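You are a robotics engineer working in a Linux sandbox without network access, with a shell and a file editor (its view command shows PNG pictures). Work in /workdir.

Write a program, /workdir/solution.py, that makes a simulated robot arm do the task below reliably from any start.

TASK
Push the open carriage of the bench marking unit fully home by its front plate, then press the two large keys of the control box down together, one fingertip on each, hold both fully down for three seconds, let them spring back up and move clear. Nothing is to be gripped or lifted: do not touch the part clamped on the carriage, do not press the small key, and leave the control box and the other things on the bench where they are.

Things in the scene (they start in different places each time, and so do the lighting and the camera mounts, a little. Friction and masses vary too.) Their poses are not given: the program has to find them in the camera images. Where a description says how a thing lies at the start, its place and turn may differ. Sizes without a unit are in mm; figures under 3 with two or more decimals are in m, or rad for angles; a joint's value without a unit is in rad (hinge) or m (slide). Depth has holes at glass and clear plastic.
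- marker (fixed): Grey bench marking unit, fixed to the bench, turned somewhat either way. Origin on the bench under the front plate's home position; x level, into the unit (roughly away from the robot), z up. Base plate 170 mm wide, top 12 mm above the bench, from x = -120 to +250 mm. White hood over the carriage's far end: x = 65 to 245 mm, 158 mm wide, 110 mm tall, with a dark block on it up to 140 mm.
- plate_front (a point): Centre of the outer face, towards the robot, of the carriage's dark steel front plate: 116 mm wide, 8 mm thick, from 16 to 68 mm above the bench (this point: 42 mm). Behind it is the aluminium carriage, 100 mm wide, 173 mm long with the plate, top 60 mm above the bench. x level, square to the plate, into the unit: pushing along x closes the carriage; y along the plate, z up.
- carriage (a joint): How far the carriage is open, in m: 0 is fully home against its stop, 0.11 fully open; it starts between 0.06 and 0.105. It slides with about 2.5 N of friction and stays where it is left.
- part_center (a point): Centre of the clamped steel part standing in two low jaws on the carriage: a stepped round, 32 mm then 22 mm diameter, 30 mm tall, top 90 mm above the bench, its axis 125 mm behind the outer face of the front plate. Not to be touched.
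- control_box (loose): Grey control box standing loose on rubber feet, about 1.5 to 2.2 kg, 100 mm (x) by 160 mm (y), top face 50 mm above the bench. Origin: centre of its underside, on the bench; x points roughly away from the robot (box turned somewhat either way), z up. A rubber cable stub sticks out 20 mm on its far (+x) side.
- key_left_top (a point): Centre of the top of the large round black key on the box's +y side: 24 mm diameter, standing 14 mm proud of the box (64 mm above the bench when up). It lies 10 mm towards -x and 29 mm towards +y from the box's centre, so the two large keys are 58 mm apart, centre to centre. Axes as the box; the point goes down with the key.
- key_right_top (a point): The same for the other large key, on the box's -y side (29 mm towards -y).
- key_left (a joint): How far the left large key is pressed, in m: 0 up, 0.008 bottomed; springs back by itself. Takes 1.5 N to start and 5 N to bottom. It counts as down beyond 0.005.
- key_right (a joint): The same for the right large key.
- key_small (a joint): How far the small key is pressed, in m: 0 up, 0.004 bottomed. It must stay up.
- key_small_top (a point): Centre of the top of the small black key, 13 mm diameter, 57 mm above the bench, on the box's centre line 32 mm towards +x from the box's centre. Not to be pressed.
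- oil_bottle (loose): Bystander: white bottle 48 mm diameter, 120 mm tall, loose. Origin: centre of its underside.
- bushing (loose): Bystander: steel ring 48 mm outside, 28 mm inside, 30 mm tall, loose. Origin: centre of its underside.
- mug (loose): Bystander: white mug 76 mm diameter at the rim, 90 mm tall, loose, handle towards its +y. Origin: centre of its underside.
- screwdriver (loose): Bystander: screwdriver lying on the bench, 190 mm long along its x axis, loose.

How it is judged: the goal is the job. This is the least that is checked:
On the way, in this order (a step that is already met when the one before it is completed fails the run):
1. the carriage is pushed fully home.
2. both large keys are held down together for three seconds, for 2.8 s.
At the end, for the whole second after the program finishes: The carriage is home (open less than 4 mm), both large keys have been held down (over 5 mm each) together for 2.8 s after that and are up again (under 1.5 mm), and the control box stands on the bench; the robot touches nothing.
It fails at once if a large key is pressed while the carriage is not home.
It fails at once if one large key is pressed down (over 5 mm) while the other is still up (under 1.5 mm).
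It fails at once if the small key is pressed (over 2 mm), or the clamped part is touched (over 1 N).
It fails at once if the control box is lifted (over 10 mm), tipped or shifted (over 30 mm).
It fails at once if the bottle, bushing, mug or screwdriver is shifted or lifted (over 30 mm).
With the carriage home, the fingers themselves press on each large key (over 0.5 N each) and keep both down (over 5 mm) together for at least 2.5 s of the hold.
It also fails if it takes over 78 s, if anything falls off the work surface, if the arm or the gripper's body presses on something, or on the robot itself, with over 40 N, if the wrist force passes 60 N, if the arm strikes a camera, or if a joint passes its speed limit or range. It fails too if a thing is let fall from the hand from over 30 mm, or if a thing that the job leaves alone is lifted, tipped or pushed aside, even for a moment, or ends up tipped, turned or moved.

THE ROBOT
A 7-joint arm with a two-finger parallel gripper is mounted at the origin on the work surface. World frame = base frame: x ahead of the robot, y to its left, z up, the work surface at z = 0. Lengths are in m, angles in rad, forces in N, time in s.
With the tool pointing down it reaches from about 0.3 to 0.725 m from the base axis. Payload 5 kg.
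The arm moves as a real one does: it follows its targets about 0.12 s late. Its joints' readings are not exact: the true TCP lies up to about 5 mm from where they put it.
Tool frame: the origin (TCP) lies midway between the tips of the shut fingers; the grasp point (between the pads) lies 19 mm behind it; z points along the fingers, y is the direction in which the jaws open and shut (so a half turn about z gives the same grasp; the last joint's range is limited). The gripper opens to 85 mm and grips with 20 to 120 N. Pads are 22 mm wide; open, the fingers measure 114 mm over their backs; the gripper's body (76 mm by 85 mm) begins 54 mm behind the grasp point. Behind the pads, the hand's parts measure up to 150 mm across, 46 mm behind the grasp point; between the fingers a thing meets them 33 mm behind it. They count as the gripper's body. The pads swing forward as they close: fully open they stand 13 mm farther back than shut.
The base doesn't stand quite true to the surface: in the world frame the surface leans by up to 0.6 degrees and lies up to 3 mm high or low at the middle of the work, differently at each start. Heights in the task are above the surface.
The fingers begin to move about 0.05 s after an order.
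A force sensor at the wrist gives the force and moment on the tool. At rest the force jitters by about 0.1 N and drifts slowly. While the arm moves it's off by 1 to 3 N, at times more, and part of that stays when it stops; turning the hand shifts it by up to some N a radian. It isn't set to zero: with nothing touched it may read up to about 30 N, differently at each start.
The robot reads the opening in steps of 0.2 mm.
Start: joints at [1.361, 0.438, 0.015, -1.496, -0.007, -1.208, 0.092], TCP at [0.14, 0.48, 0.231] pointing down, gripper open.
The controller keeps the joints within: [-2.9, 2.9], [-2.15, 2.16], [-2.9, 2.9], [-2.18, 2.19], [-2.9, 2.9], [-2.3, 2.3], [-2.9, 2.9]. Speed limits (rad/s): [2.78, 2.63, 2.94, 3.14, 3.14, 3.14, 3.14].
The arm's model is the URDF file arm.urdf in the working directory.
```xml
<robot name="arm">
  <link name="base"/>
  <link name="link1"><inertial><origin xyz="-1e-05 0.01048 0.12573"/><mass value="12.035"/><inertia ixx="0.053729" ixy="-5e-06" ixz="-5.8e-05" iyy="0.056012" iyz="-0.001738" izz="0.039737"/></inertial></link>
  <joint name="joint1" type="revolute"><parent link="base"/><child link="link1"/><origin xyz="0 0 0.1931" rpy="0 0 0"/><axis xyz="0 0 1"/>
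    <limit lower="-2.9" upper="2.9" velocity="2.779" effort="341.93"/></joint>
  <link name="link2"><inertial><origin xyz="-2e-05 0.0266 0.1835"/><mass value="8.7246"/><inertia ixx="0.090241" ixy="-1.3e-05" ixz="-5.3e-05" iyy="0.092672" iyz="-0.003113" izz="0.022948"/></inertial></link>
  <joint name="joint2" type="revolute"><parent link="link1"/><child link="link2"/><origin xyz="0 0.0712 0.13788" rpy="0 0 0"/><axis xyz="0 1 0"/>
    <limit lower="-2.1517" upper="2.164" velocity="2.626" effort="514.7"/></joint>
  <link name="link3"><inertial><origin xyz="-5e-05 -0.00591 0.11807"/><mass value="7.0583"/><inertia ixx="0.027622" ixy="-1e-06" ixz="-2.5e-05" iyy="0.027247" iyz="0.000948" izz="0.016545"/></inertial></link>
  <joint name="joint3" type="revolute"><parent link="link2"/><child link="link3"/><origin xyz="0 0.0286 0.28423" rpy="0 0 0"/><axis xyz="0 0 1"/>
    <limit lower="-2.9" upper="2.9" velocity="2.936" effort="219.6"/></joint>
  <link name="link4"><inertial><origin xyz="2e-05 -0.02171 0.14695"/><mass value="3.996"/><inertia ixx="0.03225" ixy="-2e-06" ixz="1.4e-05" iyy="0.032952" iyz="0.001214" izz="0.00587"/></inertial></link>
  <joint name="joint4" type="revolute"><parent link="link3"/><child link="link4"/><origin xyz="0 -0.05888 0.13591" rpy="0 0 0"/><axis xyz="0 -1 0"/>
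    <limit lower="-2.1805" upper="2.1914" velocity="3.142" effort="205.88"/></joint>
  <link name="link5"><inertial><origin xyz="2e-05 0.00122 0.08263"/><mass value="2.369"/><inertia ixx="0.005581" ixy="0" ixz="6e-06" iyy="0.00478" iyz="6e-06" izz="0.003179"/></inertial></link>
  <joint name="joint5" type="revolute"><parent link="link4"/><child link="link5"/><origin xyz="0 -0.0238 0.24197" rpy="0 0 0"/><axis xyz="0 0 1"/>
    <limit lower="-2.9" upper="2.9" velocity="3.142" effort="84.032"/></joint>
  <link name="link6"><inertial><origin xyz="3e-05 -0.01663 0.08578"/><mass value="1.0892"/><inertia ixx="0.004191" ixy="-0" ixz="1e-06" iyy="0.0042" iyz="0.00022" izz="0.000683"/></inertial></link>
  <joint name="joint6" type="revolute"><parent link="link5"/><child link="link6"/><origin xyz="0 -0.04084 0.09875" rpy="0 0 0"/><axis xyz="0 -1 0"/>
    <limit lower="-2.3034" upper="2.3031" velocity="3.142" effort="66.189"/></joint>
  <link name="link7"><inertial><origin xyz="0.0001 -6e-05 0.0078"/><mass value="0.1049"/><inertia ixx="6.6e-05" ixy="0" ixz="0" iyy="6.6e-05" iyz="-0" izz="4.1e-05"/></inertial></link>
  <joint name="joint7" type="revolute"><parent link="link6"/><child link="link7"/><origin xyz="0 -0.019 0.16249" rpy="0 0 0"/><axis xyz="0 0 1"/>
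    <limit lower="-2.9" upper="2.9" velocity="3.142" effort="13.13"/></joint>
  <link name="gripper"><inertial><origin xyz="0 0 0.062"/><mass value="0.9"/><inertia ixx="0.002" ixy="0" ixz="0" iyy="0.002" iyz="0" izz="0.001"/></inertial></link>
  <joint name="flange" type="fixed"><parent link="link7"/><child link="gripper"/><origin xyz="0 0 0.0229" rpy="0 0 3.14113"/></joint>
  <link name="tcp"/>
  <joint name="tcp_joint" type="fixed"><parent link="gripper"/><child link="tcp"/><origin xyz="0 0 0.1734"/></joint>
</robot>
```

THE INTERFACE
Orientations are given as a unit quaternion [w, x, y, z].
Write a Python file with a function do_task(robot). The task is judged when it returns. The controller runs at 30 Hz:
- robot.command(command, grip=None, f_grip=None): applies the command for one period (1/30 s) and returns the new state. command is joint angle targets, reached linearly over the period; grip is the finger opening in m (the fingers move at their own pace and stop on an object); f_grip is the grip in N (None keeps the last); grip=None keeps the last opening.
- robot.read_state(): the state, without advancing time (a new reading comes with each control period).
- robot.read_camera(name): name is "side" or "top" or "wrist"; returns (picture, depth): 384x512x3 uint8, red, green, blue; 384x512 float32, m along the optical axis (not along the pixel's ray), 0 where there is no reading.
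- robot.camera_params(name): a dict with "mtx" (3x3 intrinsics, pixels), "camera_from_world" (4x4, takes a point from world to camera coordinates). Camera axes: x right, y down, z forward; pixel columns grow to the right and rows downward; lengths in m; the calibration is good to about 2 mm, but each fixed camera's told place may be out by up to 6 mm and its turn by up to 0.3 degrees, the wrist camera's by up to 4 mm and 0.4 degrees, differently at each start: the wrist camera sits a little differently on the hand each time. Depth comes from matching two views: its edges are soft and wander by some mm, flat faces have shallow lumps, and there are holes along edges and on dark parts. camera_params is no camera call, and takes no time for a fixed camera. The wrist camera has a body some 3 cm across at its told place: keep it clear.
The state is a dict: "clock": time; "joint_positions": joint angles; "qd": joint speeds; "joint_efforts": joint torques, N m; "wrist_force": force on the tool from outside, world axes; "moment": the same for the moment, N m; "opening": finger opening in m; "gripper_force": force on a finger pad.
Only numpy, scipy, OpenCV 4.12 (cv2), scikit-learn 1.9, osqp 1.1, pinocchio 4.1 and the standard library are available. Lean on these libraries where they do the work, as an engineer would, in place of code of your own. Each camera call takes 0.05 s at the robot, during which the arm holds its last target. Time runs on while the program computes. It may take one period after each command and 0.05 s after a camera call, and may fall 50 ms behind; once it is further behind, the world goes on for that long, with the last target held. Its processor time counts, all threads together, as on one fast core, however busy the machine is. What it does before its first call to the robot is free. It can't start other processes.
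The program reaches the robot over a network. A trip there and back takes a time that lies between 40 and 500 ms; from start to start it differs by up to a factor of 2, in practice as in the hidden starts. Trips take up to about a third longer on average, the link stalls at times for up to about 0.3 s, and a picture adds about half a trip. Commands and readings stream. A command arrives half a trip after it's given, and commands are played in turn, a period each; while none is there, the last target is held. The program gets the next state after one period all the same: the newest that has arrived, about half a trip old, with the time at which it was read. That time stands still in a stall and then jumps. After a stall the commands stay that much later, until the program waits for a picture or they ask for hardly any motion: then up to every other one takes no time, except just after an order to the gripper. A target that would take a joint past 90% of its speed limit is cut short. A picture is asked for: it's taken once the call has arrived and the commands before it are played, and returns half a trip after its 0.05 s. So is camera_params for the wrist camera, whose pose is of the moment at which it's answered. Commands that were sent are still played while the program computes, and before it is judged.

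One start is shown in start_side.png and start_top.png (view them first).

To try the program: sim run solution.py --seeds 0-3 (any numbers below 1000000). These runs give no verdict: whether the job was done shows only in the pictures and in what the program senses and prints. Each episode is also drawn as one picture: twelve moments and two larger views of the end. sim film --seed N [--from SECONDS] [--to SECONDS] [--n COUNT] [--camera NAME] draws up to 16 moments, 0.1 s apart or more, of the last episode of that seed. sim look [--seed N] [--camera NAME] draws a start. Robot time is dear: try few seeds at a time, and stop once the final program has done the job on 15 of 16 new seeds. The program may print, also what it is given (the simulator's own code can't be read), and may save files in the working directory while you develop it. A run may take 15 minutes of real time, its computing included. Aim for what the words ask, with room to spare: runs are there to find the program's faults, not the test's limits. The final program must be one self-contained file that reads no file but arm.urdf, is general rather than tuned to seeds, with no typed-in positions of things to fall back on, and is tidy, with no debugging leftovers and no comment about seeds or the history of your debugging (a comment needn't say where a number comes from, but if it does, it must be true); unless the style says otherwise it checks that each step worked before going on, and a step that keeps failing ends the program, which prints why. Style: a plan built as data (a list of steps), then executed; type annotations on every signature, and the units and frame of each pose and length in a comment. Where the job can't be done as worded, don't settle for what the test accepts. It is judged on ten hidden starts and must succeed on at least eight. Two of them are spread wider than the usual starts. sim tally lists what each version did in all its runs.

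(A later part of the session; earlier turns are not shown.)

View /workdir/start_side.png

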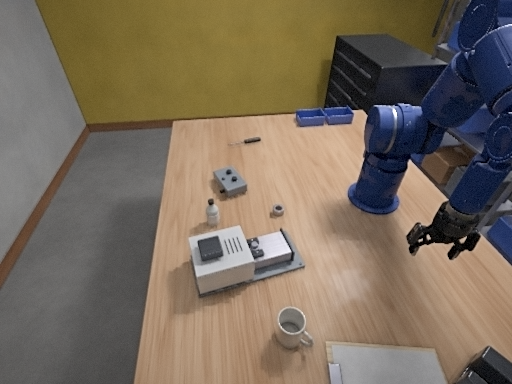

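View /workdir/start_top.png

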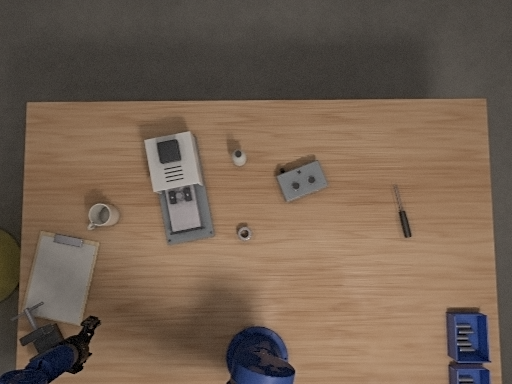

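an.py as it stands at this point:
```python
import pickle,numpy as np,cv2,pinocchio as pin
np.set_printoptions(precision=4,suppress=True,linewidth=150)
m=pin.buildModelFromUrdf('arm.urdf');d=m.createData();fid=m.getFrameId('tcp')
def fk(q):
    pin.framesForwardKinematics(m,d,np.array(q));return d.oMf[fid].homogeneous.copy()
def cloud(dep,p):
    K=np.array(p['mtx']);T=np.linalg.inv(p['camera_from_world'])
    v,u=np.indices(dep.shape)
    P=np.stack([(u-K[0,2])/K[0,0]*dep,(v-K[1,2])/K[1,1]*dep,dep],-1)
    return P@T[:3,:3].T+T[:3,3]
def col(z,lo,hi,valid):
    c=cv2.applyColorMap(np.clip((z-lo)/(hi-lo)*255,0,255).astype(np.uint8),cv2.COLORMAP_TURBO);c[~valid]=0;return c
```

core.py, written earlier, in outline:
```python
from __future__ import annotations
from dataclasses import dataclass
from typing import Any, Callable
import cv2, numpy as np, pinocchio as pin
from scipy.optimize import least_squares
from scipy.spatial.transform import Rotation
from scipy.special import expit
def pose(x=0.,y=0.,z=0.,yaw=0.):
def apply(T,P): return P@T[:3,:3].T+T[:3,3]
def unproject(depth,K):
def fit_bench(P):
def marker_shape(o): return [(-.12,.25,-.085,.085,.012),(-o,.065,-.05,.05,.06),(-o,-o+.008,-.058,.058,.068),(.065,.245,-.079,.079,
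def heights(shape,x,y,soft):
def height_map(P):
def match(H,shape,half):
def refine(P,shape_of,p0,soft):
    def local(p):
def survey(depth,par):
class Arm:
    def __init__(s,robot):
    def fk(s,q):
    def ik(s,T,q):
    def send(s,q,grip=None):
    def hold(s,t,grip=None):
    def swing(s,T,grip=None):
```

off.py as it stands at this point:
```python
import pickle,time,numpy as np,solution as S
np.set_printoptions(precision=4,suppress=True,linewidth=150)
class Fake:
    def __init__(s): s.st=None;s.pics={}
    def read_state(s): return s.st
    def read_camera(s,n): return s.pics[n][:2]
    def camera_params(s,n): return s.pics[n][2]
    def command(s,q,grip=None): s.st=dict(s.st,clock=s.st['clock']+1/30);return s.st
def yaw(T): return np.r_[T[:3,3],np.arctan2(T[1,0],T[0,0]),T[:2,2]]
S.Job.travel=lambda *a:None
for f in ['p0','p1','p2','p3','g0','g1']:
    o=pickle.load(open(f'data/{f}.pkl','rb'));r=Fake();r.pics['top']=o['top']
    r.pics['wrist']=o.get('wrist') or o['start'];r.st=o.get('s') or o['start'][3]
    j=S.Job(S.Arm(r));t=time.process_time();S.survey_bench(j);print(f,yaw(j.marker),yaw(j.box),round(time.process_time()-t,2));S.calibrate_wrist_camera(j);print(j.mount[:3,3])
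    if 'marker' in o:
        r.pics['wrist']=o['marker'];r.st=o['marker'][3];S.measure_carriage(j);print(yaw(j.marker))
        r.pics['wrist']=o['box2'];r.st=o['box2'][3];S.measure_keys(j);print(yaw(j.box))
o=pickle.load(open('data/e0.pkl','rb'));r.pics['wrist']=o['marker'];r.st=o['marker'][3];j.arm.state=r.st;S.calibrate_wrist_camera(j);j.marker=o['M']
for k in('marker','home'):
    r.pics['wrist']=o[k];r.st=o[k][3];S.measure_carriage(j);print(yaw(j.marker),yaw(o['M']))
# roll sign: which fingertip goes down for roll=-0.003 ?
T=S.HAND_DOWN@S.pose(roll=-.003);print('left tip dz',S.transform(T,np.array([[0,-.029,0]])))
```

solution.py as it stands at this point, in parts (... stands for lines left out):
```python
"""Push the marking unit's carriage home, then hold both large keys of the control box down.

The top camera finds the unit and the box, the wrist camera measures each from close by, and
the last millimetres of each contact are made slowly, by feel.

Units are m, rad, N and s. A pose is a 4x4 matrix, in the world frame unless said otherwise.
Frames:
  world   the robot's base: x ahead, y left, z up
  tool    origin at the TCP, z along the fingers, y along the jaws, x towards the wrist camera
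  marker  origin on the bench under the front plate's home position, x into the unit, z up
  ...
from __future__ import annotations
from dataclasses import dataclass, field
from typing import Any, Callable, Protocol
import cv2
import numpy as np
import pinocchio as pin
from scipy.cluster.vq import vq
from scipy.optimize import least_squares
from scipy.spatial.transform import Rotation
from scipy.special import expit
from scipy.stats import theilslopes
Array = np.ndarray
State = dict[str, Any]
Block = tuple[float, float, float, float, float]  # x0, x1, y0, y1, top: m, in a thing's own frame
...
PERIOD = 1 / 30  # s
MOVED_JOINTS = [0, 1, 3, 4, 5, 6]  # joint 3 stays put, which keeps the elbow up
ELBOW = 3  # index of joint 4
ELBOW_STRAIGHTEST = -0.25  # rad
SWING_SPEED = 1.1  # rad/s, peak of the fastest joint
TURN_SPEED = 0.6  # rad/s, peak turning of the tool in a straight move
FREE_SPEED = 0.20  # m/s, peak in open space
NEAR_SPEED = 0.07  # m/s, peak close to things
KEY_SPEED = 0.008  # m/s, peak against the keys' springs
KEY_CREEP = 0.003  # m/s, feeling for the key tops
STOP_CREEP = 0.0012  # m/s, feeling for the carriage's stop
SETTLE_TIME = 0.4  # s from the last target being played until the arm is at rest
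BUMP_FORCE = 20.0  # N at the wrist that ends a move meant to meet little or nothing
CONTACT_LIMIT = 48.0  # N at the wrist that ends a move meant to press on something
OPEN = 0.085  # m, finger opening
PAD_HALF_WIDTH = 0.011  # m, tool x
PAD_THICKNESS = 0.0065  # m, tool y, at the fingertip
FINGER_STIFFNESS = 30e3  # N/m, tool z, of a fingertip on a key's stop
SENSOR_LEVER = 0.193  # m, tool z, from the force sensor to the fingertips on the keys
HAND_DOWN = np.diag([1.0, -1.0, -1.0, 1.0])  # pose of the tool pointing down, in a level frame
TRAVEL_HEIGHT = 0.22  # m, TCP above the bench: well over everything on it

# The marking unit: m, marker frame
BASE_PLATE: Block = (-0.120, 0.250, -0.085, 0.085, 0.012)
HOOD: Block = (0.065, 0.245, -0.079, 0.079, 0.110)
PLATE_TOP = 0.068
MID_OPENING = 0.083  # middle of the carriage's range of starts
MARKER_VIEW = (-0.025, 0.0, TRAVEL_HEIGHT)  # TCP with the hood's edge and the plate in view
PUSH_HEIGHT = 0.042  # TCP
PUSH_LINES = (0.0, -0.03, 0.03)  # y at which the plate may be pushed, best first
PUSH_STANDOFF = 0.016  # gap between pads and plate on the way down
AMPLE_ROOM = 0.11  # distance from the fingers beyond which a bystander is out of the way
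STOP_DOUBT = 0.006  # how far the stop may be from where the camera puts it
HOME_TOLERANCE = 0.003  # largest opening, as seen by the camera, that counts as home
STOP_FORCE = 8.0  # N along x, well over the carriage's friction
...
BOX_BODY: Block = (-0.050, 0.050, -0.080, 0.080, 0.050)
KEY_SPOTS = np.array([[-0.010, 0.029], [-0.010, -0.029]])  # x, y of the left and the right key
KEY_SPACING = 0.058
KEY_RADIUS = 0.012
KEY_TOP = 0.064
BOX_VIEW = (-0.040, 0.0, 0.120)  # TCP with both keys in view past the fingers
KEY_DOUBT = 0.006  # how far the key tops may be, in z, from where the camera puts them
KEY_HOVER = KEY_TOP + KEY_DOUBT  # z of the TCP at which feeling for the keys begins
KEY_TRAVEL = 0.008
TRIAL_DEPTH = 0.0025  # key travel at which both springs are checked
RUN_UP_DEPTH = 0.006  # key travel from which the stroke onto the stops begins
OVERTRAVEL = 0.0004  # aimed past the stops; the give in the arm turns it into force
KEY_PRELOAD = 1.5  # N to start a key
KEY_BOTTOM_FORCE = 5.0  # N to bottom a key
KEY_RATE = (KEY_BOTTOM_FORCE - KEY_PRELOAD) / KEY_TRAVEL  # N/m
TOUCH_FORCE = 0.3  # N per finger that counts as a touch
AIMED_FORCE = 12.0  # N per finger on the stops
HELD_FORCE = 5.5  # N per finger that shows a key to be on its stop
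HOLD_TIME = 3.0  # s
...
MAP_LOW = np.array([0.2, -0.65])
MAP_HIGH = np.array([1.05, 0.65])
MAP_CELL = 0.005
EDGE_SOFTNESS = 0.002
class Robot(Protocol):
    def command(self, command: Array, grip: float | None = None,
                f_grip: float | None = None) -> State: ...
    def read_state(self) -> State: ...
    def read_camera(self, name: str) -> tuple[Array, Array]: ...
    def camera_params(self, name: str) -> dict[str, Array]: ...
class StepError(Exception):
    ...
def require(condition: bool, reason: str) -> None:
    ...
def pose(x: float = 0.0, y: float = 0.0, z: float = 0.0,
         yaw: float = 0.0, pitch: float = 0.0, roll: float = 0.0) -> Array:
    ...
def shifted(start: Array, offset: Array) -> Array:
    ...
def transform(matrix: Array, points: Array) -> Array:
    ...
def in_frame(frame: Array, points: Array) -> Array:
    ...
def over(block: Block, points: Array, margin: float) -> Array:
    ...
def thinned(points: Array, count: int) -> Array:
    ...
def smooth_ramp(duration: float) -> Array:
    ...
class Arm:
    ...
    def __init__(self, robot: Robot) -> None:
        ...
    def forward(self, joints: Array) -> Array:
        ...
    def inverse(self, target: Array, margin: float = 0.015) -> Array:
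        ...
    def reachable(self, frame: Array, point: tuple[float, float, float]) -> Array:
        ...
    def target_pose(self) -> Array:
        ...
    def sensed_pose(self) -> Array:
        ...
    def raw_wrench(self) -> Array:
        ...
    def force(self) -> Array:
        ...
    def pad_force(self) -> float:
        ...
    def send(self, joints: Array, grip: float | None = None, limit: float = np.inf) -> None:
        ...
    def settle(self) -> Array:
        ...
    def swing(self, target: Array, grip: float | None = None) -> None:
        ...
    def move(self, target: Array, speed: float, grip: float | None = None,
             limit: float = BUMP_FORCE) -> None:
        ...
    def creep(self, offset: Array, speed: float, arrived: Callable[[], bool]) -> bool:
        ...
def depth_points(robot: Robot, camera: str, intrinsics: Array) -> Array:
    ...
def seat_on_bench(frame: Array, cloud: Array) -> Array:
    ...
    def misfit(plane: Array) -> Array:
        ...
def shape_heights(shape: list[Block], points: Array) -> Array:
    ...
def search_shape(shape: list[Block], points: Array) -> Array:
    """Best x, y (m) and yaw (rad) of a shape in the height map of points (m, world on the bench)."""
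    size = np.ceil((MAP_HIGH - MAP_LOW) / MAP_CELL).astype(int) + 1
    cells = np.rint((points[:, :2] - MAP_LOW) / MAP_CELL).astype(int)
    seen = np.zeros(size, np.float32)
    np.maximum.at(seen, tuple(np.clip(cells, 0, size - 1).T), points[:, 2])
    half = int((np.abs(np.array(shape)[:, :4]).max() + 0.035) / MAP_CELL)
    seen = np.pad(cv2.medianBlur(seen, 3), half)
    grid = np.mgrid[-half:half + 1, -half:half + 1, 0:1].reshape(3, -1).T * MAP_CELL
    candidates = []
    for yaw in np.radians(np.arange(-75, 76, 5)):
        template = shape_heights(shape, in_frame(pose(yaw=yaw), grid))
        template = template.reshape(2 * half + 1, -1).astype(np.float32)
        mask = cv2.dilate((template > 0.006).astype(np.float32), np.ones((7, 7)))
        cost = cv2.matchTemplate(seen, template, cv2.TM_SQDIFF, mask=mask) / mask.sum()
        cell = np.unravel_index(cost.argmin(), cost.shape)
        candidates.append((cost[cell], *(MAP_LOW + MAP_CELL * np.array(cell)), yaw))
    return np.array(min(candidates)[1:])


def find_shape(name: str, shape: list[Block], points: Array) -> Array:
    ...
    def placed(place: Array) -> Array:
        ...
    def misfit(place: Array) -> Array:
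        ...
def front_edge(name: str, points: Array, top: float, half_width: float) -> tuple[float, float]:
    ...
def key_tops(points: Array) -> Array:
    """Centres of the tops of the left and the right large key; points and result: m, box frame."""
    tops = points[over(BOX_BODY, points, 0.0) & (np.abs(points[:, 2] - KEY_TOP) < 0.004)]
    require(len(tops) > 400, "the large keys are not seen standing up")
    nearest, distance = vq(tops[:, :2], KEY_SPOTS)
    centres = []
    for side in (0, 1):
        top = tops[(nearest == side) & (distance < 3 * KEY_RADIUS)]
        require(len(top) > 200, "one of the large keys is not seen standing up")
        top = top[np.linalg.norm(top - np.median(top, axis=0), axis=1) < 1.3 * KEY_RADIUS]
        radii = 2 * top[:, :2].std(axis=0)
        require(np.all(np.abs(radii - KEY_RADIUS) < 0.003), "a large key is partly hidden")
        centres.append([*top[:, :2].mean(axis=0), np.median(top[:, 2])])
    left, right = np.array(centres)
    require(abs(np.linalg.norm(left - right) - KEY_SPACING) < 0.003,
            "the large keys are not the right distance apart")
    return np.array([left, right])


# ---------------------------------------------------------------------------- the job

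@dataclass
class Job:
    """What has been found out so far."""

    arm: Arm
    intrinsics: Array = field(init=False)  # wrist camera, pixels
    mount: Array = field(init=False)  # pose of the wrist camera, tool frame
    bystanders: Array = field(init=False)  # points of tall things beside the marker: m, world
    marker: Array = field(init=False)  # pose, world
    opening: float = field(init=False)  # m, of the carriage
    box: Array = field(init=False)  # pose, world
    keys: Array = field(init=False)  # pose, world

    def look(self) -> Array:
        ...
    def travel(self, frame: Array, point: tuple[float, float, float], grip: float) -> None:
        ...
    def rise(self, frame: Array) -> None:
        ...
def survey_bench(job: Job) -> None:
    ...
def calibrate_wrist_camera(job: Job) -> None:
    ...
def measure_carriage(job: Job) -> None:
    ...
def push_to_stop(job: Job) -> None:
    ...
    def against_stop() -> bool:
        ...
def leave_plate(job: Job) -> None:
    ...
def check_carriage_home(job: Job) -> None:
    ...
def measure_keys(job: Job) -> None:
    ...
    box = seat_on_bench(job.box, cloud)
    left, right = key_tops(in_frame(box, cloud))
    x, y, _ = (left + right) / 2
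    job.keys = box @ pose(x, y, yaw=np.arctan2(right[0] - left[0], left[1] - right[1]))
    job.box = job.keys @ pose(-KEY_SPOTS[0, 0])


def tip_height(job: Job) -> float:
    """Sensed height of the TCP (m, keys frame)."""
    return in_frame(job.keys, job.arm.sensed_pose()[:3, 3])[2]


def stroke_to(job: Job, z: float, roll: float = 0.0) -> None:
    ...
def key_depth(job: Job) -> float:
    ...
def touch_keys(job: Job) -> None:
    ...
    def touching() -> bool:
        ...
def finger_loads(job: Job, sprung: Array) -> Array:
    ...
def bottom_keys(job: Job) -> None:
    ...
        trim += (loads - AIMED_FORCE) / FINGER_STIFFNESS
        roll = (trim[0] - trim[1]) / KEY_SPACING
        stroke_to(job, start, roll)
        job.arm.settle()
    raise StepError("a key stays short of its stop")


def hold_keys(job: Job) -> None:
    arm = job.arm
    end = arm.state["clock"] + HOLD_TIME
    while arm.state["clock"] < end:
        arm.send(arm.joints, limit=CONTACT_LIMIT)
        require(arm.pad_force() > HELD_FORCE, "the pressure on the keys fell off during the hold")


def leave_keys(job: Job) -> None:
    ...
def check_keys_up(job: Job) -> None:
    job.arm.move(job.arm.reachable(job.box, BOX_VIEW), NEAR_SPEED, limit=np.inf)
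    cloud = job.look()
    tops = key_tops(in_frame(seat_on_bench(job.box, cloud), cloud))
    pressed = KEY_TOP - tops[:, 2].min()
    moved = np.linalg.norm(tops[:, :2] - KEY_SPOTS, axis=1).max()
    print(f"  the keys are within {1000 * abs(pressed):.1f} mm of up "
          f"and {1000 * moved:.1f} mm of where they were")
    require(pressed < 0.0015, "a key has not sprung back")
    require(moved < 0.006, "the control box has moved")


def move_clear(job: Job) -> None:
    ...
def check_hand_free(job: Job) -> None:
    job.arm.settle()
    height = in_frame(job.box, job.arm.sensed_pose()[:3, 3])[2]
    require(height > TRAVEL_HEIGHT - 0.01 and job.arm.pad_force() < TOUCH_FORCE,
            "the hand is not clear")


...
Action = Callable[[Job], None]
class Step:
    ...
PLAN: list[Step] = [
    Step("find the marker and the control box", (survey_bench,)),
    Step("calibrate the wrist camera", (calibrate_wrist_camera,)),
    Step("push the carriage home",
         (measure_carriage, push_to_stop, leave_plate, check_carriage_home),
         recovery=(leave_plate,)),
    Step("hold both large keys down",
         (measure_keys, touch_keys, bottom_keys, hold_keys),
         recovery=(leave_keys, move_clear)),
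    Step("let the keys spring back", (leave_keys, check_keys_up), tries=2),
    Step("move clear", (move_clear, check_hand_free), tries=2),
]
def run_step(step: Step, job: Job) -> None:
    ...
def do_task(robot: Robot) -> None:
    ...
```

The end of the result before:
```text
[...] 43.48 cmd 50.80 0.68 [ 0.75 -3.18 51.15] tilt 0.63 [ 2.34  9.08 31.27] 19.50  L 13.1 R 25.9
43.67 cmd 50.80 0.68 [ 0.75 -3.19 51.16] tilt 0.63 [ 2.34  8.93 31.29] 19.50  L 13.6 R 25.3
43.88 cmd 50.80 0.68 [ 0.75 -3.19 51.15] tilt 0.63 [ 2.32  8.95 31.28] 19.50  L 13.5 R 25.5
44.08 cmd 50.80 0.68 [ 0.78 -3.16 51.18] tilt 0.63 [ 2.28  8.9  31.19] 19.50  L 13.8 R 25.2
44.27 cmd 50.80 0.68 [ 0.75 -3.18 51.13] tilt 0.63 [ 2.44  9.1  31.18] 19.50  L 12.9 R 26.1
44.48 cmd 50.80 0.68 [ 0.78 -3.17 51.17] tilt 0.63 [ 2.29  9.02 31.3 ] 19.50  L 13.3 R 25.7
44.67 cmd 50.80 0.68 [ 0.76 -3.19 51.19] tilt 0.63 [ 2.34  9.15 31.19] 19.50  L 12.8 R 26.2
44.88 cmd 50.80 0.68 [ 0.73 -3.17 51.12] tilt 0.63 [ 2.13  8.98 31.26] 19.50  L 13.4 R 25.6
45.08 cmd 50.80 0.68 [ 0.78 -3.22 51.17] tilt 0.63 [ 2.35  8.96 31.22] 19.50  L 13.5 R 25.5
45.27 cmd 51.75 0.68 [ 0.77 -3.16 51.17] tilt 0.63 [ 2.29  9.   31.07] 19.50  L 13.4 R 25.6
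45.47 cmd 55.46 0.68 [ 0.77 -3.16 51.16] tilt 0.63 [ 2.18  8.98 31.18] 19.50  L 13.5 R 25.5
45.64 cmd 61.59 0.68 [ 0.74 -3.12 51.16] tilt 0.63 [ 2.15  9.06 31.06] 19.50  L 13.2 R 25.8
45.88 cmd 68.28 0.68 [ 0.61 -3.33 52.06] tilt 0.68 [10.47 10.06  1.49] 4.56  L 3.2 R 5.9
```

```bash
cd /workdir; cat > roll.py <<'E'
from an import *
from core import *
from scipy.optimize import least_squares
p0=pickle.load(open('data/p0.pkl','rb'));told=np.linalg.inv(fk(p0['s']['joint_positions']))@np.linalg.inv(p0['wrist'][2]['camera_from_world'])
K=p0['wrist'][2]['mtx']
def est(dep,K):
    Q=apply(told,unproject(dep,K));R=Q[(abs(Q[:,2]+.032)<.012)&(abs(abs(Q[:,1])-.0425)<.012)&(abs(Q[:,0])<.02)];rim=np.percentile(R[:,0],90)
    out=[]
    for s in(-1,1):
        F=R[(abs(R[:,0]-rim+.011)<.007)&(R[:,1]*s>0)];y0=np.median(F[:,1])
        c=least_squares(lambda c:c[0]+c[1]*(F[:,2]+.032)+c[2]*F[:,0]-F[:,1],[y0,0,0],loss='cauchy',f_scale=.0003).x;out.append(np.degrees(c[1]))
    return np.array(out)
def L(f): return pickle.load(open(f'data/{f}.pkl','rb'))
for name,imb,f,ks in[(3,-14,'p2',['wrist']),(4,-5.7,'p3',['wrist']),(15,-6.4,'g0',['start','marker']),(14,-5.2,'g1',['start','marker']),(11,6,'e0',['marker','home'])]:
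    o=L(f);print(name,imb,[est(o[k][1],o[k][2]['mtx']) for k in ks])
for name,imb,f in[(4,-5.7,'r0'),(3,-14,'r1'),(12,-11,'r2'),(3,-14,'r3')]:
    o=L(f);print(name,imb,[est(p[1][1],o['job']['intrinsics']) for p in o['pics'][1:4]])
E
python3 roll.py
```

```text
3 -14 [array([-0.5277, -0.5336])]
4 -5.7 [array([ 0.3765, -0.4306])]
15 -6.4 [array([-0.3678, -0.3427]), array([0.5284, 0.1937])]
14 -5.2 [array([-0.8188, -0.6058]), array([-0.415 , -0.7341])]
11 6 [array([1.1466, 0.4397]), array([ 0.7768, -0.0967])]
4 -5.7 [array([-0.5945, -0.1912]), array([ 0.1758, -0.4116]), array([-0.2495, -0.0953])]
3 -14 [array([-0.7598, -0.6243]), array([-0.2169, -0.4794]), array([ 0.0303, -0.4021])]
12 -11 [array([-0.3938, -0.2571]), array([-0.7435, -0.3404]), array([-0.7472,  0.015 ])]
3 -14 [array([-0.3253, -0.3767]), array([-0.3489, -0.2599]), array([-0.0658, -0.4318])]
```

```bash
cd /workdir; python3 - <<'E'
s=open('solution.py').read()
def rep(a,b):
    global s
    assert s.count(a)==1,a
    s=s.replace(a,b)
i=s.index("def tip_height");j=s.index("def hold_keys")
s=s[:i]+'''def over_keys(job: Job, z: float) -> Array:
    """Tool pose (world) with a fingertip over each key and the TCP at `z` (m, keys frame)."""
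    return job.keys @ pose(z=z, roll=(job.trim[0] - job.trim[1]) / KEY_SPACING) @ HAND_DOWN


def tip_height(job: Job) -> float:
    """Sensed height of the TCP (m, keys frame)."""
    return in_frame(job.keys, job.arm.sensed_pose()[:3, 3])[2]


def key_depth(job: Job) -> float:
    """How far the keys are down (m) by the force of their springs, while off their stops."""
    return (job.arm.pad_force() - KEY_PRELOAD) / KEY_RATE


def stroke_to(job: Job, z: float) -> Array:
    """Press to `z` (m, keys frame) and return the wrench at rest there (N and N m, world axes)."""
    job.arm.move(over_keys(job, z), KEY_SPEED, limit=CONTACT_LIMIT)
    return job.arm.settle()


def touch_keys(job: Job) -> None:
    """Feel for the keys and make sure, before either counts as down, that both springs push back."""
    arm = job.arm

    def touching() -> bool:
        return arm.pad_force() > TOUCH_FORCE

    require(abs(arm.state["opening"] + PAD_THICKNESS - KEY_SPACING) < 0.002,
            "the fingers are not as far apart as the keys")
    arm.move(over_keys(job, KEY_TOP + 3 * KEY_DOUBT), NEAR_SPEED)
    arm.move(over_keys(job, KEY_TOP + KEY_DOUBT), NEAR_SPEED / 2)
    arm.settle()
    require(not touching(), "the fingers touched something above the keys")
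    require(arm.creep(-3 * KEY_DOUBT * job.keys[:3, 2], KEY_CREEP, touching),
            "the keys were not felt")
    touched = tip_height(job)  # m, keys z
    stroke_to(job, touched - TRIAL_DEPTH)
    expected = KEY_PRELOAD + KEY_RATE * (touched - tip_height(job))  # N
    require(0.7 * expected < arm.pad_force() < 1.5 * expected,
            f"the fingers feel {arm.pad_force():.1f} N each where two keys give {expected:.1f} N")


def bottom_keys(job: Job) -> None:
    """Press both keys onto their stops, whose height follows from the springs' force.

    The joints stick and then jump when nudged against a hard stop, so the stops are met in one
    smooth stroke, and if a key falls short the fingers are trimmed for the next try.
    """
    sprung = stroke_to(job, tip_height(job) + key_depth(job) - RUN_UP_DEPTH)
    require(abs(key_depth(job) - RUN_UP_DEPTH) < 0.0015, "the keys did not give way as they should")
    stops = tip_height(job) + key_depth(job) - KEY_TRAVEL  # m, keys z
    bottomed = stroke_to(job, stops - OVERTRAVEL + job.trim.mean())
    # Off their stops the keys push alike, so the moment gained since then, less that of
    # sideways friction, is the difference between the two fingers.
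    force, moment = (bottomed - sprung).reshape(2, 3) @ job.keys[:3, :3]
    excess = (moment[0] - SENSOR_LEVER * force[1]) / KEY_SPACING
    loads = job.arm.pad_force() + np.array([excess, -excess])  # N: left, right
    print(f"  the keys bear {loads[0]:.1f} N (left) and {loads[1]:.1f} N (right)")
    if loads.min() < HELD_FORCE:
        job.trim += (loads - AIMED_FORCE) / FINGER_STIFFNESS
        raise StepError("a key is short of its stop")


'''+s[j:]
rep("KEY_HOVER = KEY_TOP + KEY_DOUBT  # z of the TCP at which feeling for the keys begins\n","")
rep('''    keys: Array = field(init=False)  # pose, world
''','''    keys: Array = field(init=False)  # pose, world
    trim: Array = field(default_factory=np.zeros(2).copy)  # m, keys z: left and right fingertip
''')
rep("MARKER_VIEW = (-0.025,","MARKER_VIEW = (-0.020,")
rep("vq(tops[:, :2], KEY_SPOTS)","vq(tops[:, :2] - tops[:, :2].mean(axis=0), KEY_SPOTS - KEY_SPOTS.mean(axis=0))")
rep("    nearest, distance = vq(tops[:, :2] - tops[:, :2].mean(axis=0), KEY_SPOTS - KEY_SPOTS.mean(axis=0))\n","    nearest, _ = vq(tops[:, :2] - tops[:, :2].mean(axis=0), KEY_SPOTS - KEY_SPOTS.mean(axis=0))\n")
rep("tops[(nearest == side) & (distance < 3 * KEY_RADIUS)]","tops[nearest == side]")
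rep("the last millimetres of each contact are made slowly, by feel.","the last millimetres of each contact are made by feel.")
open('solution.py','w').write(s)
E
python3 off.py | tail -14; cat solution.py devtail.py > dev.py
cat >> dev.py <<'E'
def tilt(job): job.keys = job.keys @ pose(z=.06, roll=np.radians(0.6)) @ pose(z=-.06)
PLAN[3] = Step(PLAN[3].name, (measure_keys, tilt) + PLAN[3].actions[1:], PLAN[3].recovery)
E
sim run dev.py --seeds 3
```

```text
[ 0.0727 -0.0192 -0.1415]
  the carriage is open 94.4 mm
[ 0.5478  0.2522  0.     -0.5564 -0.0062 -0.0085]
[ 0.5294 -0.3483 -0.0043 -0.6592  0.0025 -0.0036]
g1 [ 0.5178 -0.1698 -0.0047  0.4964 -0.0023  0.0042] [ 0.5324  0.1592 -0.006  -0.1499 -0.0023  0.0042] 3.63
[ 0.0749 -0.0235 -0.1415]
  the carriage is open 59.8 mm
[ 0.5191 -0.1803  0.0015  0.4789 -0.0058  0.0109]
[ 0.5382  0.1474  0.0005 -0.1242 -0.0131  0.0069]
  the carriage is open 86.0 mm
[ 0.5387  0.1484 -0.0052 -0.2687 -0.0086  0.0143] [ 0.539   0.1478 -0.0053 -0.2688 -0.0083  0.0141]
  the carriage is open -0.3 mm
[ 0.5389  0.1488 -0.005  -0.2705 -0.0088  0.014 ] [ 0.539   0.1478 -0.0053 -0.2688 -0.0083  0.0141]
left tip dz [[ 0.      0.029  -0.0001]]
seed 3: ran (61.9 s, 1.02 s of it while the program computed)
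  peaks (forces smoothed over 0.04 s; joint_speed as a share of its limit): {'wrist_N': 29.92, 'joint_speed': 0.39}
  printed:
      0.0 s: find the marker and the control box
      1.2 s: calibrate the wrist camera
      1.6 s: push the carriage home
      the carriage is open 85.6 mm
      the stop was met with 10 N, +0.3 mm from where the camera put it
      the carriage is open -0.8 mm
     22.3 s: hold both large keys down
      the keys bear 3.9 N (left) and 25.4 N (right)
      try 1 of 3 failed: a key is short of its stop
     39.7 s: hold both large keys down
      the keys bear 9.8 N (left) and 15.0 N (right)
       DEV key down by 8.09
       DEV key down by 8.33
     55.1 s: let the keys spring back
      the keys are within 0.2 mm of up and 0.4 mm of where they were
     58.8 s: move clear
     60.4 s: done
    saved 5
seed 3 drawn, picture: /workdir/pics/film_17_3.png
1 run
```

```bash
cd /workdir; sed -n 1,95p solution.py; echo ...; sed -n '/^@dataclass$/,$p' solution.py | sed -n '1,135p'; awk 'length>101' solution.py; python3 - <<'E'
import ast,re
src=open('solution.py').read();t=ast.parse(src)
for n in ast.walk(t):
    if isinstance(n,ast.FunctionDef):
        if n.returns is None or any(a.annotation is None and a.arg!='self' for a in n.args.args): print('unannotated',n.name)
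        if len(re.findall(r'\b'+n.name+r'\b',src))<2: print('unused',n.name)
for c in set(re.findall(r'^([A-Z_]+)\b',src,re.M)):
    if len(re.findall(r'\b'+c+r'\b',src))<2: print('unused',c)
E
```

```text
"""Push the marking unit's carriage home, then hold both large keys of the control box down.

The top camera finds the unit and the box, the wrist camera measures each from close by, and
the last millimetres of each contact are made by feel.

Units are m, rad, N and s. A pose is a 4x4 matrix, in the world frame unless said otherwise.
Frames:
  world   the robot's base: x ahead, y left, z up
  tool    origin at the TCP, z along the fingers, y along the jaws, x towards the wrist camera
  marker  origin on the bench under the front plate's home position, x into the unit, z up
  box     origin on the bench under the control box's centre, x away from the robot, z up
  keys    origin on the bench midway between the two large keys, axes as the box
"""
from __future__ import annotations

from dataclasses import dataclass, field
from typing import Any, Callable, Protocol

import cv2
import numpy as np
import pinocchio as pin
from scipy.cluster.vq import vq
from scipy.optimize import least_squares
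from scipy.spatial.transform import Rotation
from scipy.special import expit
from scipy.stats import theilslopes

Array = np.ndarray
State = dict[str, Any]
Block = tuple[float, float, float, float, float]  # x0, x1, y0, y1, top: m, in a thing's own frame

# The robot
PERIOD = 1 / 30  # s
MOVED_JOINTS = [0, 1, 3, 4, 5, 6]  # joint 3 stays put, which keeps the elbow up
ELBOW = 3  # index of joint 4
ELBOW_STRAIGHTEST = -0.25  # rad
SWING_SPEED = 1.1  # rad/s, peak of the fastest joint
TURN_SPEED = 0.6  # rad/s, peak turning of the tool in a straight move
FREE_SPEED = 0.20  # m/s, peak in open space
NEAR_SPEED = 0.07  # m/s, peak close to things
KEY_SPEED = 0.008  # m/s, peak against the keys' springs
KEY_CREEP = 0.003  # m/s, feeling for the key tops
STOP_CREEP = 0.0012  # m/s, feeling for the carriage's stop
SETTLE_TIME = 0.4  # s from the last target being played until the arm is at rest
BUMP_FORCE = 20.0  # N at the wrist that ends a move meant to meet little or nothing
CONTACT_LIMIT = 48.0  # N at the wrist that ends a move meant to press on something
OPEN = 0.085  # m, finger opening
PAD_HALF_WIDTH = 0.011  # m, tool x
PAD_THICKNESS = 0.0065  # m, tool y, at the fingertip
FINGER_STIFFNESS = 30e3  # N/m, tool z, of a fingertip on a key's stop
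SENSOR_LEVER = 0.193  # m, tool z, from the force sensor to the fingertips on the keys
HAND_DOWN = np.diag([1.0, -1.0, -1.0, 1.0])  # pose of the tool pointing down, in a level frame
TRAVEL_HEIGHT = 0.22  # m, TCP above the bench: well over everything on it

# The marking unit: m, marker frame
BASE_PLATE: Block = (-0.120, 0.250, -0.085, 0.085, 0.012)
HOOD: Block = (0.065, 0.245, -0.079, 0.079, 0.110)
PLATE_TOP = 0.068
MID_OPENING = 0.083  # middle of the carriage's range of starts
MARKER_VIEW = (-0.020, 0.0, TRAVEL_HEIGHT)  # TCP with the hood's edge and the plate in view
PUSH_HEIGHT = 0.042  # TCP
PUSH_LINES = (0.0, -0.03, 0.03)  # y at which the plate may be pushed, best first
PUSH_STANDOFF = 0.016  # gap between pads and plate on the way down
AMPLE_ROOM = 0.11  # distance from the fingers beyond which a bystander is out of the way
STOP_DOUBT = 0.006  # how far the stop may be from where the camera puts it
HOME_TOLERANCE = 0.003  # largest opening, as seen by the camera, that counts as home
STOP_FORCE = 8.0  # N along x, well over the carriage's friction

# The control box: m, box frame
BOX_BODY: Block = (-0.050, 0.050, -0.080, 0.080, 0.050)
KEY_SPOTS = np.array([[-0.010, 0.029], [-0.010, -0.029]])  # x, y of the left and the right key
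KEY_SPACING = 0.058
KEY_RADIUS = 0.012
KEY_TOP = 0.064
BOX_VIEW = (-0.040, 0.0, 0.120)  # TCP with both keys in view past the fingers
KEY_DOUBT = 0.006  # how far the key tops may be, in z, from where the camera puts them
KEY_TRAVEL = 0.008
TRIAL_DEPTH = 0.0025  # key travel at which both springs are checked
RUN_UP_DEPTH = 0.006  # key travel from which the stroke onto the stops begins
OVERTRAVEL = 0.0004  # aimed past the stops; the give in the arm turns it into force
KEY_PRELOAD = 1.5  # N to start a key
KEY_BOTTOM_FORCE = 5.0  # N to bottom a key
KEY_RATE = (KEY_BOTTOM_FORCE - KEY_PRELOAD) / KEY_TRAVEL  # N/m
TOUCH_FORCE = 0.3  # N per finger that counts as a touch
AIMED_FORCE = 12.0  # N per finger on the stops
HELD_FORCE = 5.5  # N per finger that shows a key to be on its stop
HOLD_TIME = 3.0  # s

# The height map of the bench: m, world x and y
MAP_LOW = np.array([0.2, -0.65])
MAP_HIGH = np.array([1.05, 0.65])
MAP_CELL = 0.005
EDGE_SOFTNESS = 0.002


...
@dataclass
class Job:
    """What has been found out so far."""

    arm: Arm
    intrinsics: Array = field(init=False)  # wrist camera, pixels
    mount: Array = field(init=False)  # pose of the wrist camera, tool frame
    bystanders: Array = field(init=False)  # points of tall things beside the marker: m, world
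    marker: Array = field(init=False)  # pose, world
    opening: float = field(init=False)  # m, of the carriage
    box: Array = field(init=False)  # pose, world
    keys: Array = field(init=False)  # pose, world
    trim: Array = field(default_factory=np.zeros(2).copy)  # m, keys z: left and right fingertip

    def look(self) -> Array:
        """Come to rest, tare the force sensor and return what the wrist camera sees (m, world)."""
        self.arm.tare = self.arm.settle()
        points = depth_points(self.arm.robot, "wrist", self.intrinsics)
        return transform(self.arm.sensed_pose() @ self.mount, points)

    def travel(self, frame: Array, point: tuple[float, float, float], grip: float) -> None:
        """Go over everything on the bench to put the TCP at `point` (m, in `frame`)."""
        self.arm.swing(self.arm.reachable(frame, (*point[:2], TRAVEL_HEIGHT)), grip)
        if point[2] < TRAVEL_HEIGHT:
            self.arm.move(self.arm.reachable(frame, point), FREE_SPEED)

    def rise(self, frame: Array) -> None:
        """Go straight up to travel height, square to `frame` (world)."""
        x, y, _ = in_frame(frame, self.arm.target_pose()[:3, 3])
        self.arm.move(self.arm.reachable(frame, (x, y, TRAVEL_HEIGHT)), FREE_SPEED, limit=np.inf)


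def survey_bench(job: Job) -> None:
    robot = job.arm.robot
    params = robot.camera_params("top")
    cloud = transform(np.linalg.inv(params["camera_from_world"]),
                      depth_points(robot, "top", params["mtx"]))
    cloud = cloud[np.all((cloud[:, :2] > MAP_LOW) & (cloud[:, :2] < MAP_HIGH), axis=1)
                  & (cloud[:, 2] > -0.03)]
    bench = seat_on_bench(np.eye(4), cloud)
    carriage = (-MID_OPENING, HOOD[0], -0.05, 0.05, 0.06)  # m, marker frame
    job.marker = bench @ find_shape("marker", [BASE_PLATE, carriage, HOOD], in_frame(bench, cloud))
    cloud = cloud[~over(BASE_PLATE, in_frame(job.marker, cloud), 0.012)]
    points = in_frame(bench, cloud)
    job.box = bench @ find_shape("control box", [BOX_BODY], points)
    job.bystanders = cloud[points[:, 2] > PUSH_HEIGHT - 0.02]


def calibrate_wrist_camera(job: Job) -> None:
    """Correct the camera's told place on the hand, across the fingers, from the open pads."""
    arm = job.arm
    params = arm.robot.camera_params("wrist")
    job.intrinsics = np.asarray(params["mtx"])
    told = np.linalg.inv(np.asarray(params["camera_from_world"]) @ arm.sensed_pose())
    points = transform(told, depth_points(arm.robot, "wrist", job.intrinsics))  # m, tool frame
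    x, y, z = points.T
    pads = points[(np.abs(z + 0.032) < 0.010) & (np.abs(np.abs(y) - OPEN / 2) < 0.012)
                  & (np.abs(x) < 0.02)]
    require(len(pads) > 500, "the finger pads are not in view")
    rim = np.percentile(pads[:, 0], 90)  # m, tool x of the pads' sides that face the camera
    faces = pads[np.abs(pads[:, 0] - rim + PAD_HALF_WIDTH) < 0.006, 1]  # m, tool y of inner faces
    require(min(np.sum(faces < 0), np.sum(faces > 0)) > 30, "one finger pad is not in view")
    low, high = np.percentile(faces[faces < 0], 75), np.percentile(faces[faces > 0], 25)
    error = np.array([rim - PAD_HALF_WIDTH, (low + high) / 2, 0.0])  # m, tool frame
    require(abs(high - low - arm.state["opening"]) < 0.003 and np.linalg.norm(error) < 0.008,
            "the finger pads are not seen where they should be")
    job.mount = shifted(told, -error)


def measure_carriage(job: Job) -> None:
    """Refine the marker's pose on the hood's front edge and measure how far the carriage is open."""
    job.travel(job.marker, MARKER_VIEW, OPEN)
    cloud = job.look()
    marker = seat_on_bench(job.marker, cloud)
    points = in_frame(marker, cloud)
    hood = points[over(HOOD, points, 0.025) & (np.abs(points[:, 2] - HOOD[4]) < 0.0035)]
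    x, slope = front_edge("hood", hood, HOOD[4], 0.056)
    y = np.percentile(hood[:, 1], [3, 97]).mean()
    marker = marker @ pose(x + slope * y, y, yaw=-np.arctan(slope)) @ pose(-HOOD[0])
    points = in_frame(marker, cloud)
    x, _ = front_edge("front plate", points[over(BASE_PLATE, points, 0.0)], PLATE_TOP, 0.048)
    require(-0.115 < x < STOP_DOUBT, "the front plate is not seen within its travel")
    job.marker, job.opening = marker, -x
    print(f"  the carriage is open {1000 * job.opening:.1f} mm")


def push_to_stop(job: Job) -> None:
    """Put the shut fingers down before the plate and push it in until the stop is felt."""
    arm, inward = job.arm, job.marker[:3, 0]
    start = -job.opening - PAD_HALF_WIDTH - PUSH_STANDOFF  # m, marker x of the TCP
    others = in_frame(job.marker, job.bystanders)[:, :2]
    room = [np.linalg.norm(others - (start, y), axis=1).min(initial=AMPLE_ROOM) for y in PUSH_LINES]
    line = PUSH_LINES[int(np.argmax(room))]  # m, marker y

    def against_stop() -> bool:
        return -arm.force() @ inward > STOP_FORCE

    before_plate = arm.reachable(job.marker, (start, line, PUSH_HEIGHT))
    above = shifted(before_plate, (TRAVEL_HEIGHT - PUSH_HEIGHT) * job.marker[:3, 2])
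    arm.move(above, FREE_SPEED, grip=0.0)
    arm.move(before_plate, 2 * NEAR_SPEED)
    arm.tare = arm.settle()
    require(arm.state["opening"] < 0.005, "the fingers did not shut")
    nearly_home = job.marker @ pose(-PAD_HALF_WIDTH - STOP_DOUBT, line, PUSH_HEIGHT) @ HAND_DOWN
    arm.move(nearly_home, NEAR_SPEED)
    require(arm.creep(2 * STOP_DOUBT * inward, STOP_CREEP, against_stop),
            "the carriage's stop was not felt")
    arm.settle()
    x = in_frame(job.marker, arm.sensed_pose()[:3, 3])[0] + PAD_HALF_WIDTH
    print(f"  the stop was met with {-arm.force() @ inward:.0f} N, "
          f"{1000 * x:+.1f} mm from where the camera put it")


def leave_plate(job: Job) -> None:
    arm = job.arm
    arm.move(shifted(arm.target_pose(), -0.012 * job.marker[:3, 0]), NEAR_SPEED, limit=np.inf)
    job.rise(job.marker)


def check_carriage_home(job: Job) -> None:
    measure_carriage(job)
    require(job.opening < HOME_TOLERANCE, "the carriage is not home")


def measure_keys(job: Job) -> None:
    job.travel(job.box, BOX_VIEW, KEY_SPACING - PAD_THICKNESS)
    cloud = job.look()
    box = seat_on_bench(job.box, cloud)
    left, right = key_tops(in_frame(box, cloud))
    x, y, _ = (left + right) / 2
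    job.keys = box @ pose(x, y, yaw=np.arctan2(right[0] - left[0], left[1] - right[1]))
    job.box = job.keys @ pose(-KEY_SPOTS[0, 0])


def over_keys(job: Job, z: float) -> Array:
        """Tool pose (world) pointing down at `point` (m, in `frame`), leant only if reach needs it."""
    """Pose of a shape whose first block is its footprint; pose and points (m): world on the bench."""
unused do_task
unused __init__
```

```bash
cd /workdir; python3 - <<'E'
s=open('solution.py').read()
def rep(a,b):
    global s
    assert s.count(a)==1,a
    s=s.replace(a,b)
rep("  tool    origin at the TCP","  bench   the world frame raised and tilted to lie on the bench\n  tool    origin at the TCP")
rep("points (m, world on the bench).","points (m, bench frame).")
rep("Pose of a shape whose first block is its footprint; pose and points (m): world on the bench.","Pose of a shape whose first block is its footprint; pose and points (m): bench frame.")
rep("Tool pose (world) pointing down at `point` (m, in `frame`), leant only if reach needs it.","Tool pose (world) pointing down at `point` (m, in `frame`), leant if reach needs it.")
rep("def survey_bench(job: Job) -> None:\n",'def survey_bench(job: Job) -> None:\n    """Place the marker and the box to a centimetre or so with the top camera."""\n')
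rep("def measure_keys(job: Job) -> None:\n",'def measure_keys(job: Job) -> None:\n    """Open the fingers to the keys\' spacing and place the keys with the wrist camera."""\n')
rep("    before_plate = arm.reachable(job.marker, (start, line, PUSH_HEIGHT))\n","    before_plate = arm.reachable(job.marker, (start, line, PUSH_HEIGHT))  # tool pose, world\n")
rep("[0] + PAD_HALF_WIDTH\n    print","[0] + PAD_HALF_WIDTH  # m, marker x\n    print")
rep("    pressed = KEY_TOP - tops[:, 2].min()\n","    pressed = KEY_TOP - tops[:, 2].min()  # m, box z\n")
rep("KEY_SPOTS, axis=1).max()\n","KEY_SPOTS, axis=1).max()  # m, box x and y\n")
rep("    height = in_frame(job.box, job.arm.sensed_pose()[:3, 3])[2]\n","    height = in_frame(job.box, job.arm.sensed_pose()[:3, 3])[2]  # m, box z\n")
rep("    bench = seat_on_bench(np.eye(4), cloud)\n","    bench = seat_on_bench(np.eye(4), cloud)  # pose, world\n")
rep("    told = np.linalg.inv(np.asarray","    # The camera's told pose, tool frame\n    told = np.linalg.inv(np.asarray")
open('solution.py','w').write(s)
E
sed -n '/^def hold_keys/,$p' solution.py; sim run solution.py --seeds 100-103
```

```text
def hold_keys(job: Job) -> None:
    arm = job.arm
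    end = arm.state["clock"] + HOLD_TIME
    while arm.state["clock"] < end:
        arm.send(arm.joints, limit=CONTACT_LIMIT)
        require(arm.pad_force() > HELD_FORCE, "the pressure on the keys fell off during the hold")


def leave_keys(job: Job) -> None:
    arm = job.arm
    arm.move(shifted(arm.target_pose(), 0.025 * job.box[:3, 2]), NEAR_SPEED / 2, limit=np.inf)


def check_keys_up(job: Job) -> None:
    job.arm.move(job.arm.reachable(job.box, BOX_VIEW), NEAR_SPEED, limit=np.inf)
    cloud = job.look()
    tops = key_tops(in_frame(seat_on_bench(job.box, cloud), cloud))
    pressed = KEY_TOP - tops[:, 2].min()  # m, box z
    moved = np.linalg.norm(tops[:, :2] - KEY_SPOTS, axis=1).max()  # m, box x and y
    print(f"  the keys are within {1000 * abs(pressed):.1f} mm of up "
          f"and {1000 * moved:.1f} mm of where they were")
    require(pressed < 0.0015, "a key has not sprung back")
    require(moved < 0.006, "the control box has moved")


def move_clear(job: Job) -> None:
    job.rise(job.box)


def check_hand_free(job: Job) -> None:
    job.arm.settle()
    height = in_frame(job.box, job.arm.sensed_pose()[:3, 3])[2]  # m, box z
    require(height > TRAVEL_HEIGHT - 0.01 and job.arm.pad_force() < TOUCH_FORCE,
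            "the hand is not clear")


# ---------------------------------------------------------------------------- the plan

Action = Callable[[Job], None]


@dataclass(frozen=True)
class Step:
    """Actions that each raise StepError unless they worked."""

    name: str
    actions: tuple[Action, ...]
    recovery: tuple[Action, ...] = ()  # gets the hand out of contact after a failed try
    tries: int = 3


PLAN: list[Step] = [
    Step("find the marker and the control box", (survey_bench,)),
    Step("calibrate the wrist camera", (calibrate_wrist_camera,)),
    Step("push the carriage home",
         (measure_carriage, push_to_stop, leave_plate, check_carriage_home),
         recovery=(leave_plate,)),
    Step("hold both large keys down",
         (measure_keys, touch_keys, bottom_keys, hold_keys),
         recovery=(leave_keys, move_clear)),
    Step("let the keys spring back", (leave_keys, check_keys_up), tries=2),
    Step("move clear", (move_clear, check_hand_free), tries=2),
]


def run_step(step: Step, job: Job) -> None:
    for attempt in range(1, step.tries + 1):
        print(f"{job.arm.robot.read_state()['clock']:5.1f} s: {step.name}")
        try:
            for action in step.actions:
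                action(job)
            return
        except StepError as error:
            print(f"  try {attempt} of {step.tries} failed: {error}")
            for action in step.recovery:
                action(job)
            if attempt == step.tries:
                raise


def do_task(robot: Robot) -> None:
    job = Job(Arm(robot))
    for step in PLAN:
        try:
            run_step(step, job)
        except StepError as error:
            print(f"STOPPED: could not {step.name}: {error}")
            return
    print(f"{job.arm.state['clock']:5.1f} s: done")
seed 100: ran (40.7 s, 1.03 s of it while the program computed)
  peaks (forces smoothed over 0.04 s; joint_speed as a share of its limit): {'wrist_N': 27.43, 'joint_speed': 0.39}
  printed:
      0.0 s: find the marker and the control box
      1.2 s: calibrate the wrist camera
      1.4 s: push the carriage home
      the carriage is open 95.2 mm
      the stop was met with 9 N, -2.2 mm from where the camera put it
      the carriage is open -0.3 mm
     18.2 s: hold both large keys down
      the keys bear 16.4 N (left) and 10.5 N (right)
     34.2 s: let the keys spring back
      the keys are within 0.1 mm of up and 0.5 mm of where they were
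     37.6 s: move clear
     39.3 s: done
seed 101: ran (44.66 s, 0.6 s of it while the program computed)
  peaks (forces smoothed over 0.04 s; joint_speed as a share of its limit): {'wrist_N': 22.89, 'joint_speed': 0.4}
  printed:
      0.0 s: find the marker and the control box
      0.8 s: calibrate the wrist camera
      1.2 s: push the carriage home
      the carriage is open 96.5 mm
      the stop was met with 10 N, +0.0 mm from where the camera put it
      the carriage is open -0.2 mm
     21.4 s: hold both large keys down
      the keys bear 12.1 N (left) and 10.4 N (right)
     38.1 s: let the keys spring back
      the keys are within 0.1 mm of up and 0.9 mm of where they were
     41.7 s: move clear
     43.2 s: done
seed 102: ran (39.43 s, 1.71 s of it while the program computed)
  peaks (forces smoothed over 0.04 s; joint_speed as a share of its limit): {'wrist_N': 24.03, 'joint_speed': 0.4}
  printed:
      0.0 s: find the marker and the control box
      1.8 s: calibrate the wrist camera
      2.1 s: push the carriage home
      the carriage is open 84.8 mm
      the stop was met with 4 N, -2.2 mm from where the camera put it
      the carriage is open -0.8 mm
     18.5 s: hold both large keys down
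      the keys bear 15.1 N (left) and 8.6 N (right)
     33.1 s: let the keys spring back
      the keys are within 0.2 mm of up and 0.4 mm of where they were
     36.5 s: move clear
     38.0 s: done
seed 103: ran (42.99 s, 1.12 s of it while the program computed)
  peaks (forces smoothed over 0.04 s; joint_speed as a share of its limit): {'wrist_N': 26.88, 'joint_speed': 0.39}
  printed:
      0.0 s: find the marker and the control box
      1.3 s: calibrate the wrist camera
      1.7 s: push the carriage home
      the carriage is open 78.0 mm
      the stop was met with 10 N, -0.8 mm from where the camera put it
      the carriage is open -1.1 mm
     21.1 s: hold both large keys down
      the keys bear 13.5 N (left) and 13.0 N (right)
     36.4 s: let the keys spring back
      the keys are within 0.1 mm of up and 0.9 mm of where they were
     40.0 s: move clear
     41.5 s: done
seed 100 drawn, picture: /workdir/pics/film_21_100.png
seed 101 drawn, picture: /workdir/pics/film_21_101.png
seed 102 drawn, picture: /workdir/pics/film_21_102.png
seed 103 drawn, picture: /workdir/pics/film_21_103.png
4 run
```

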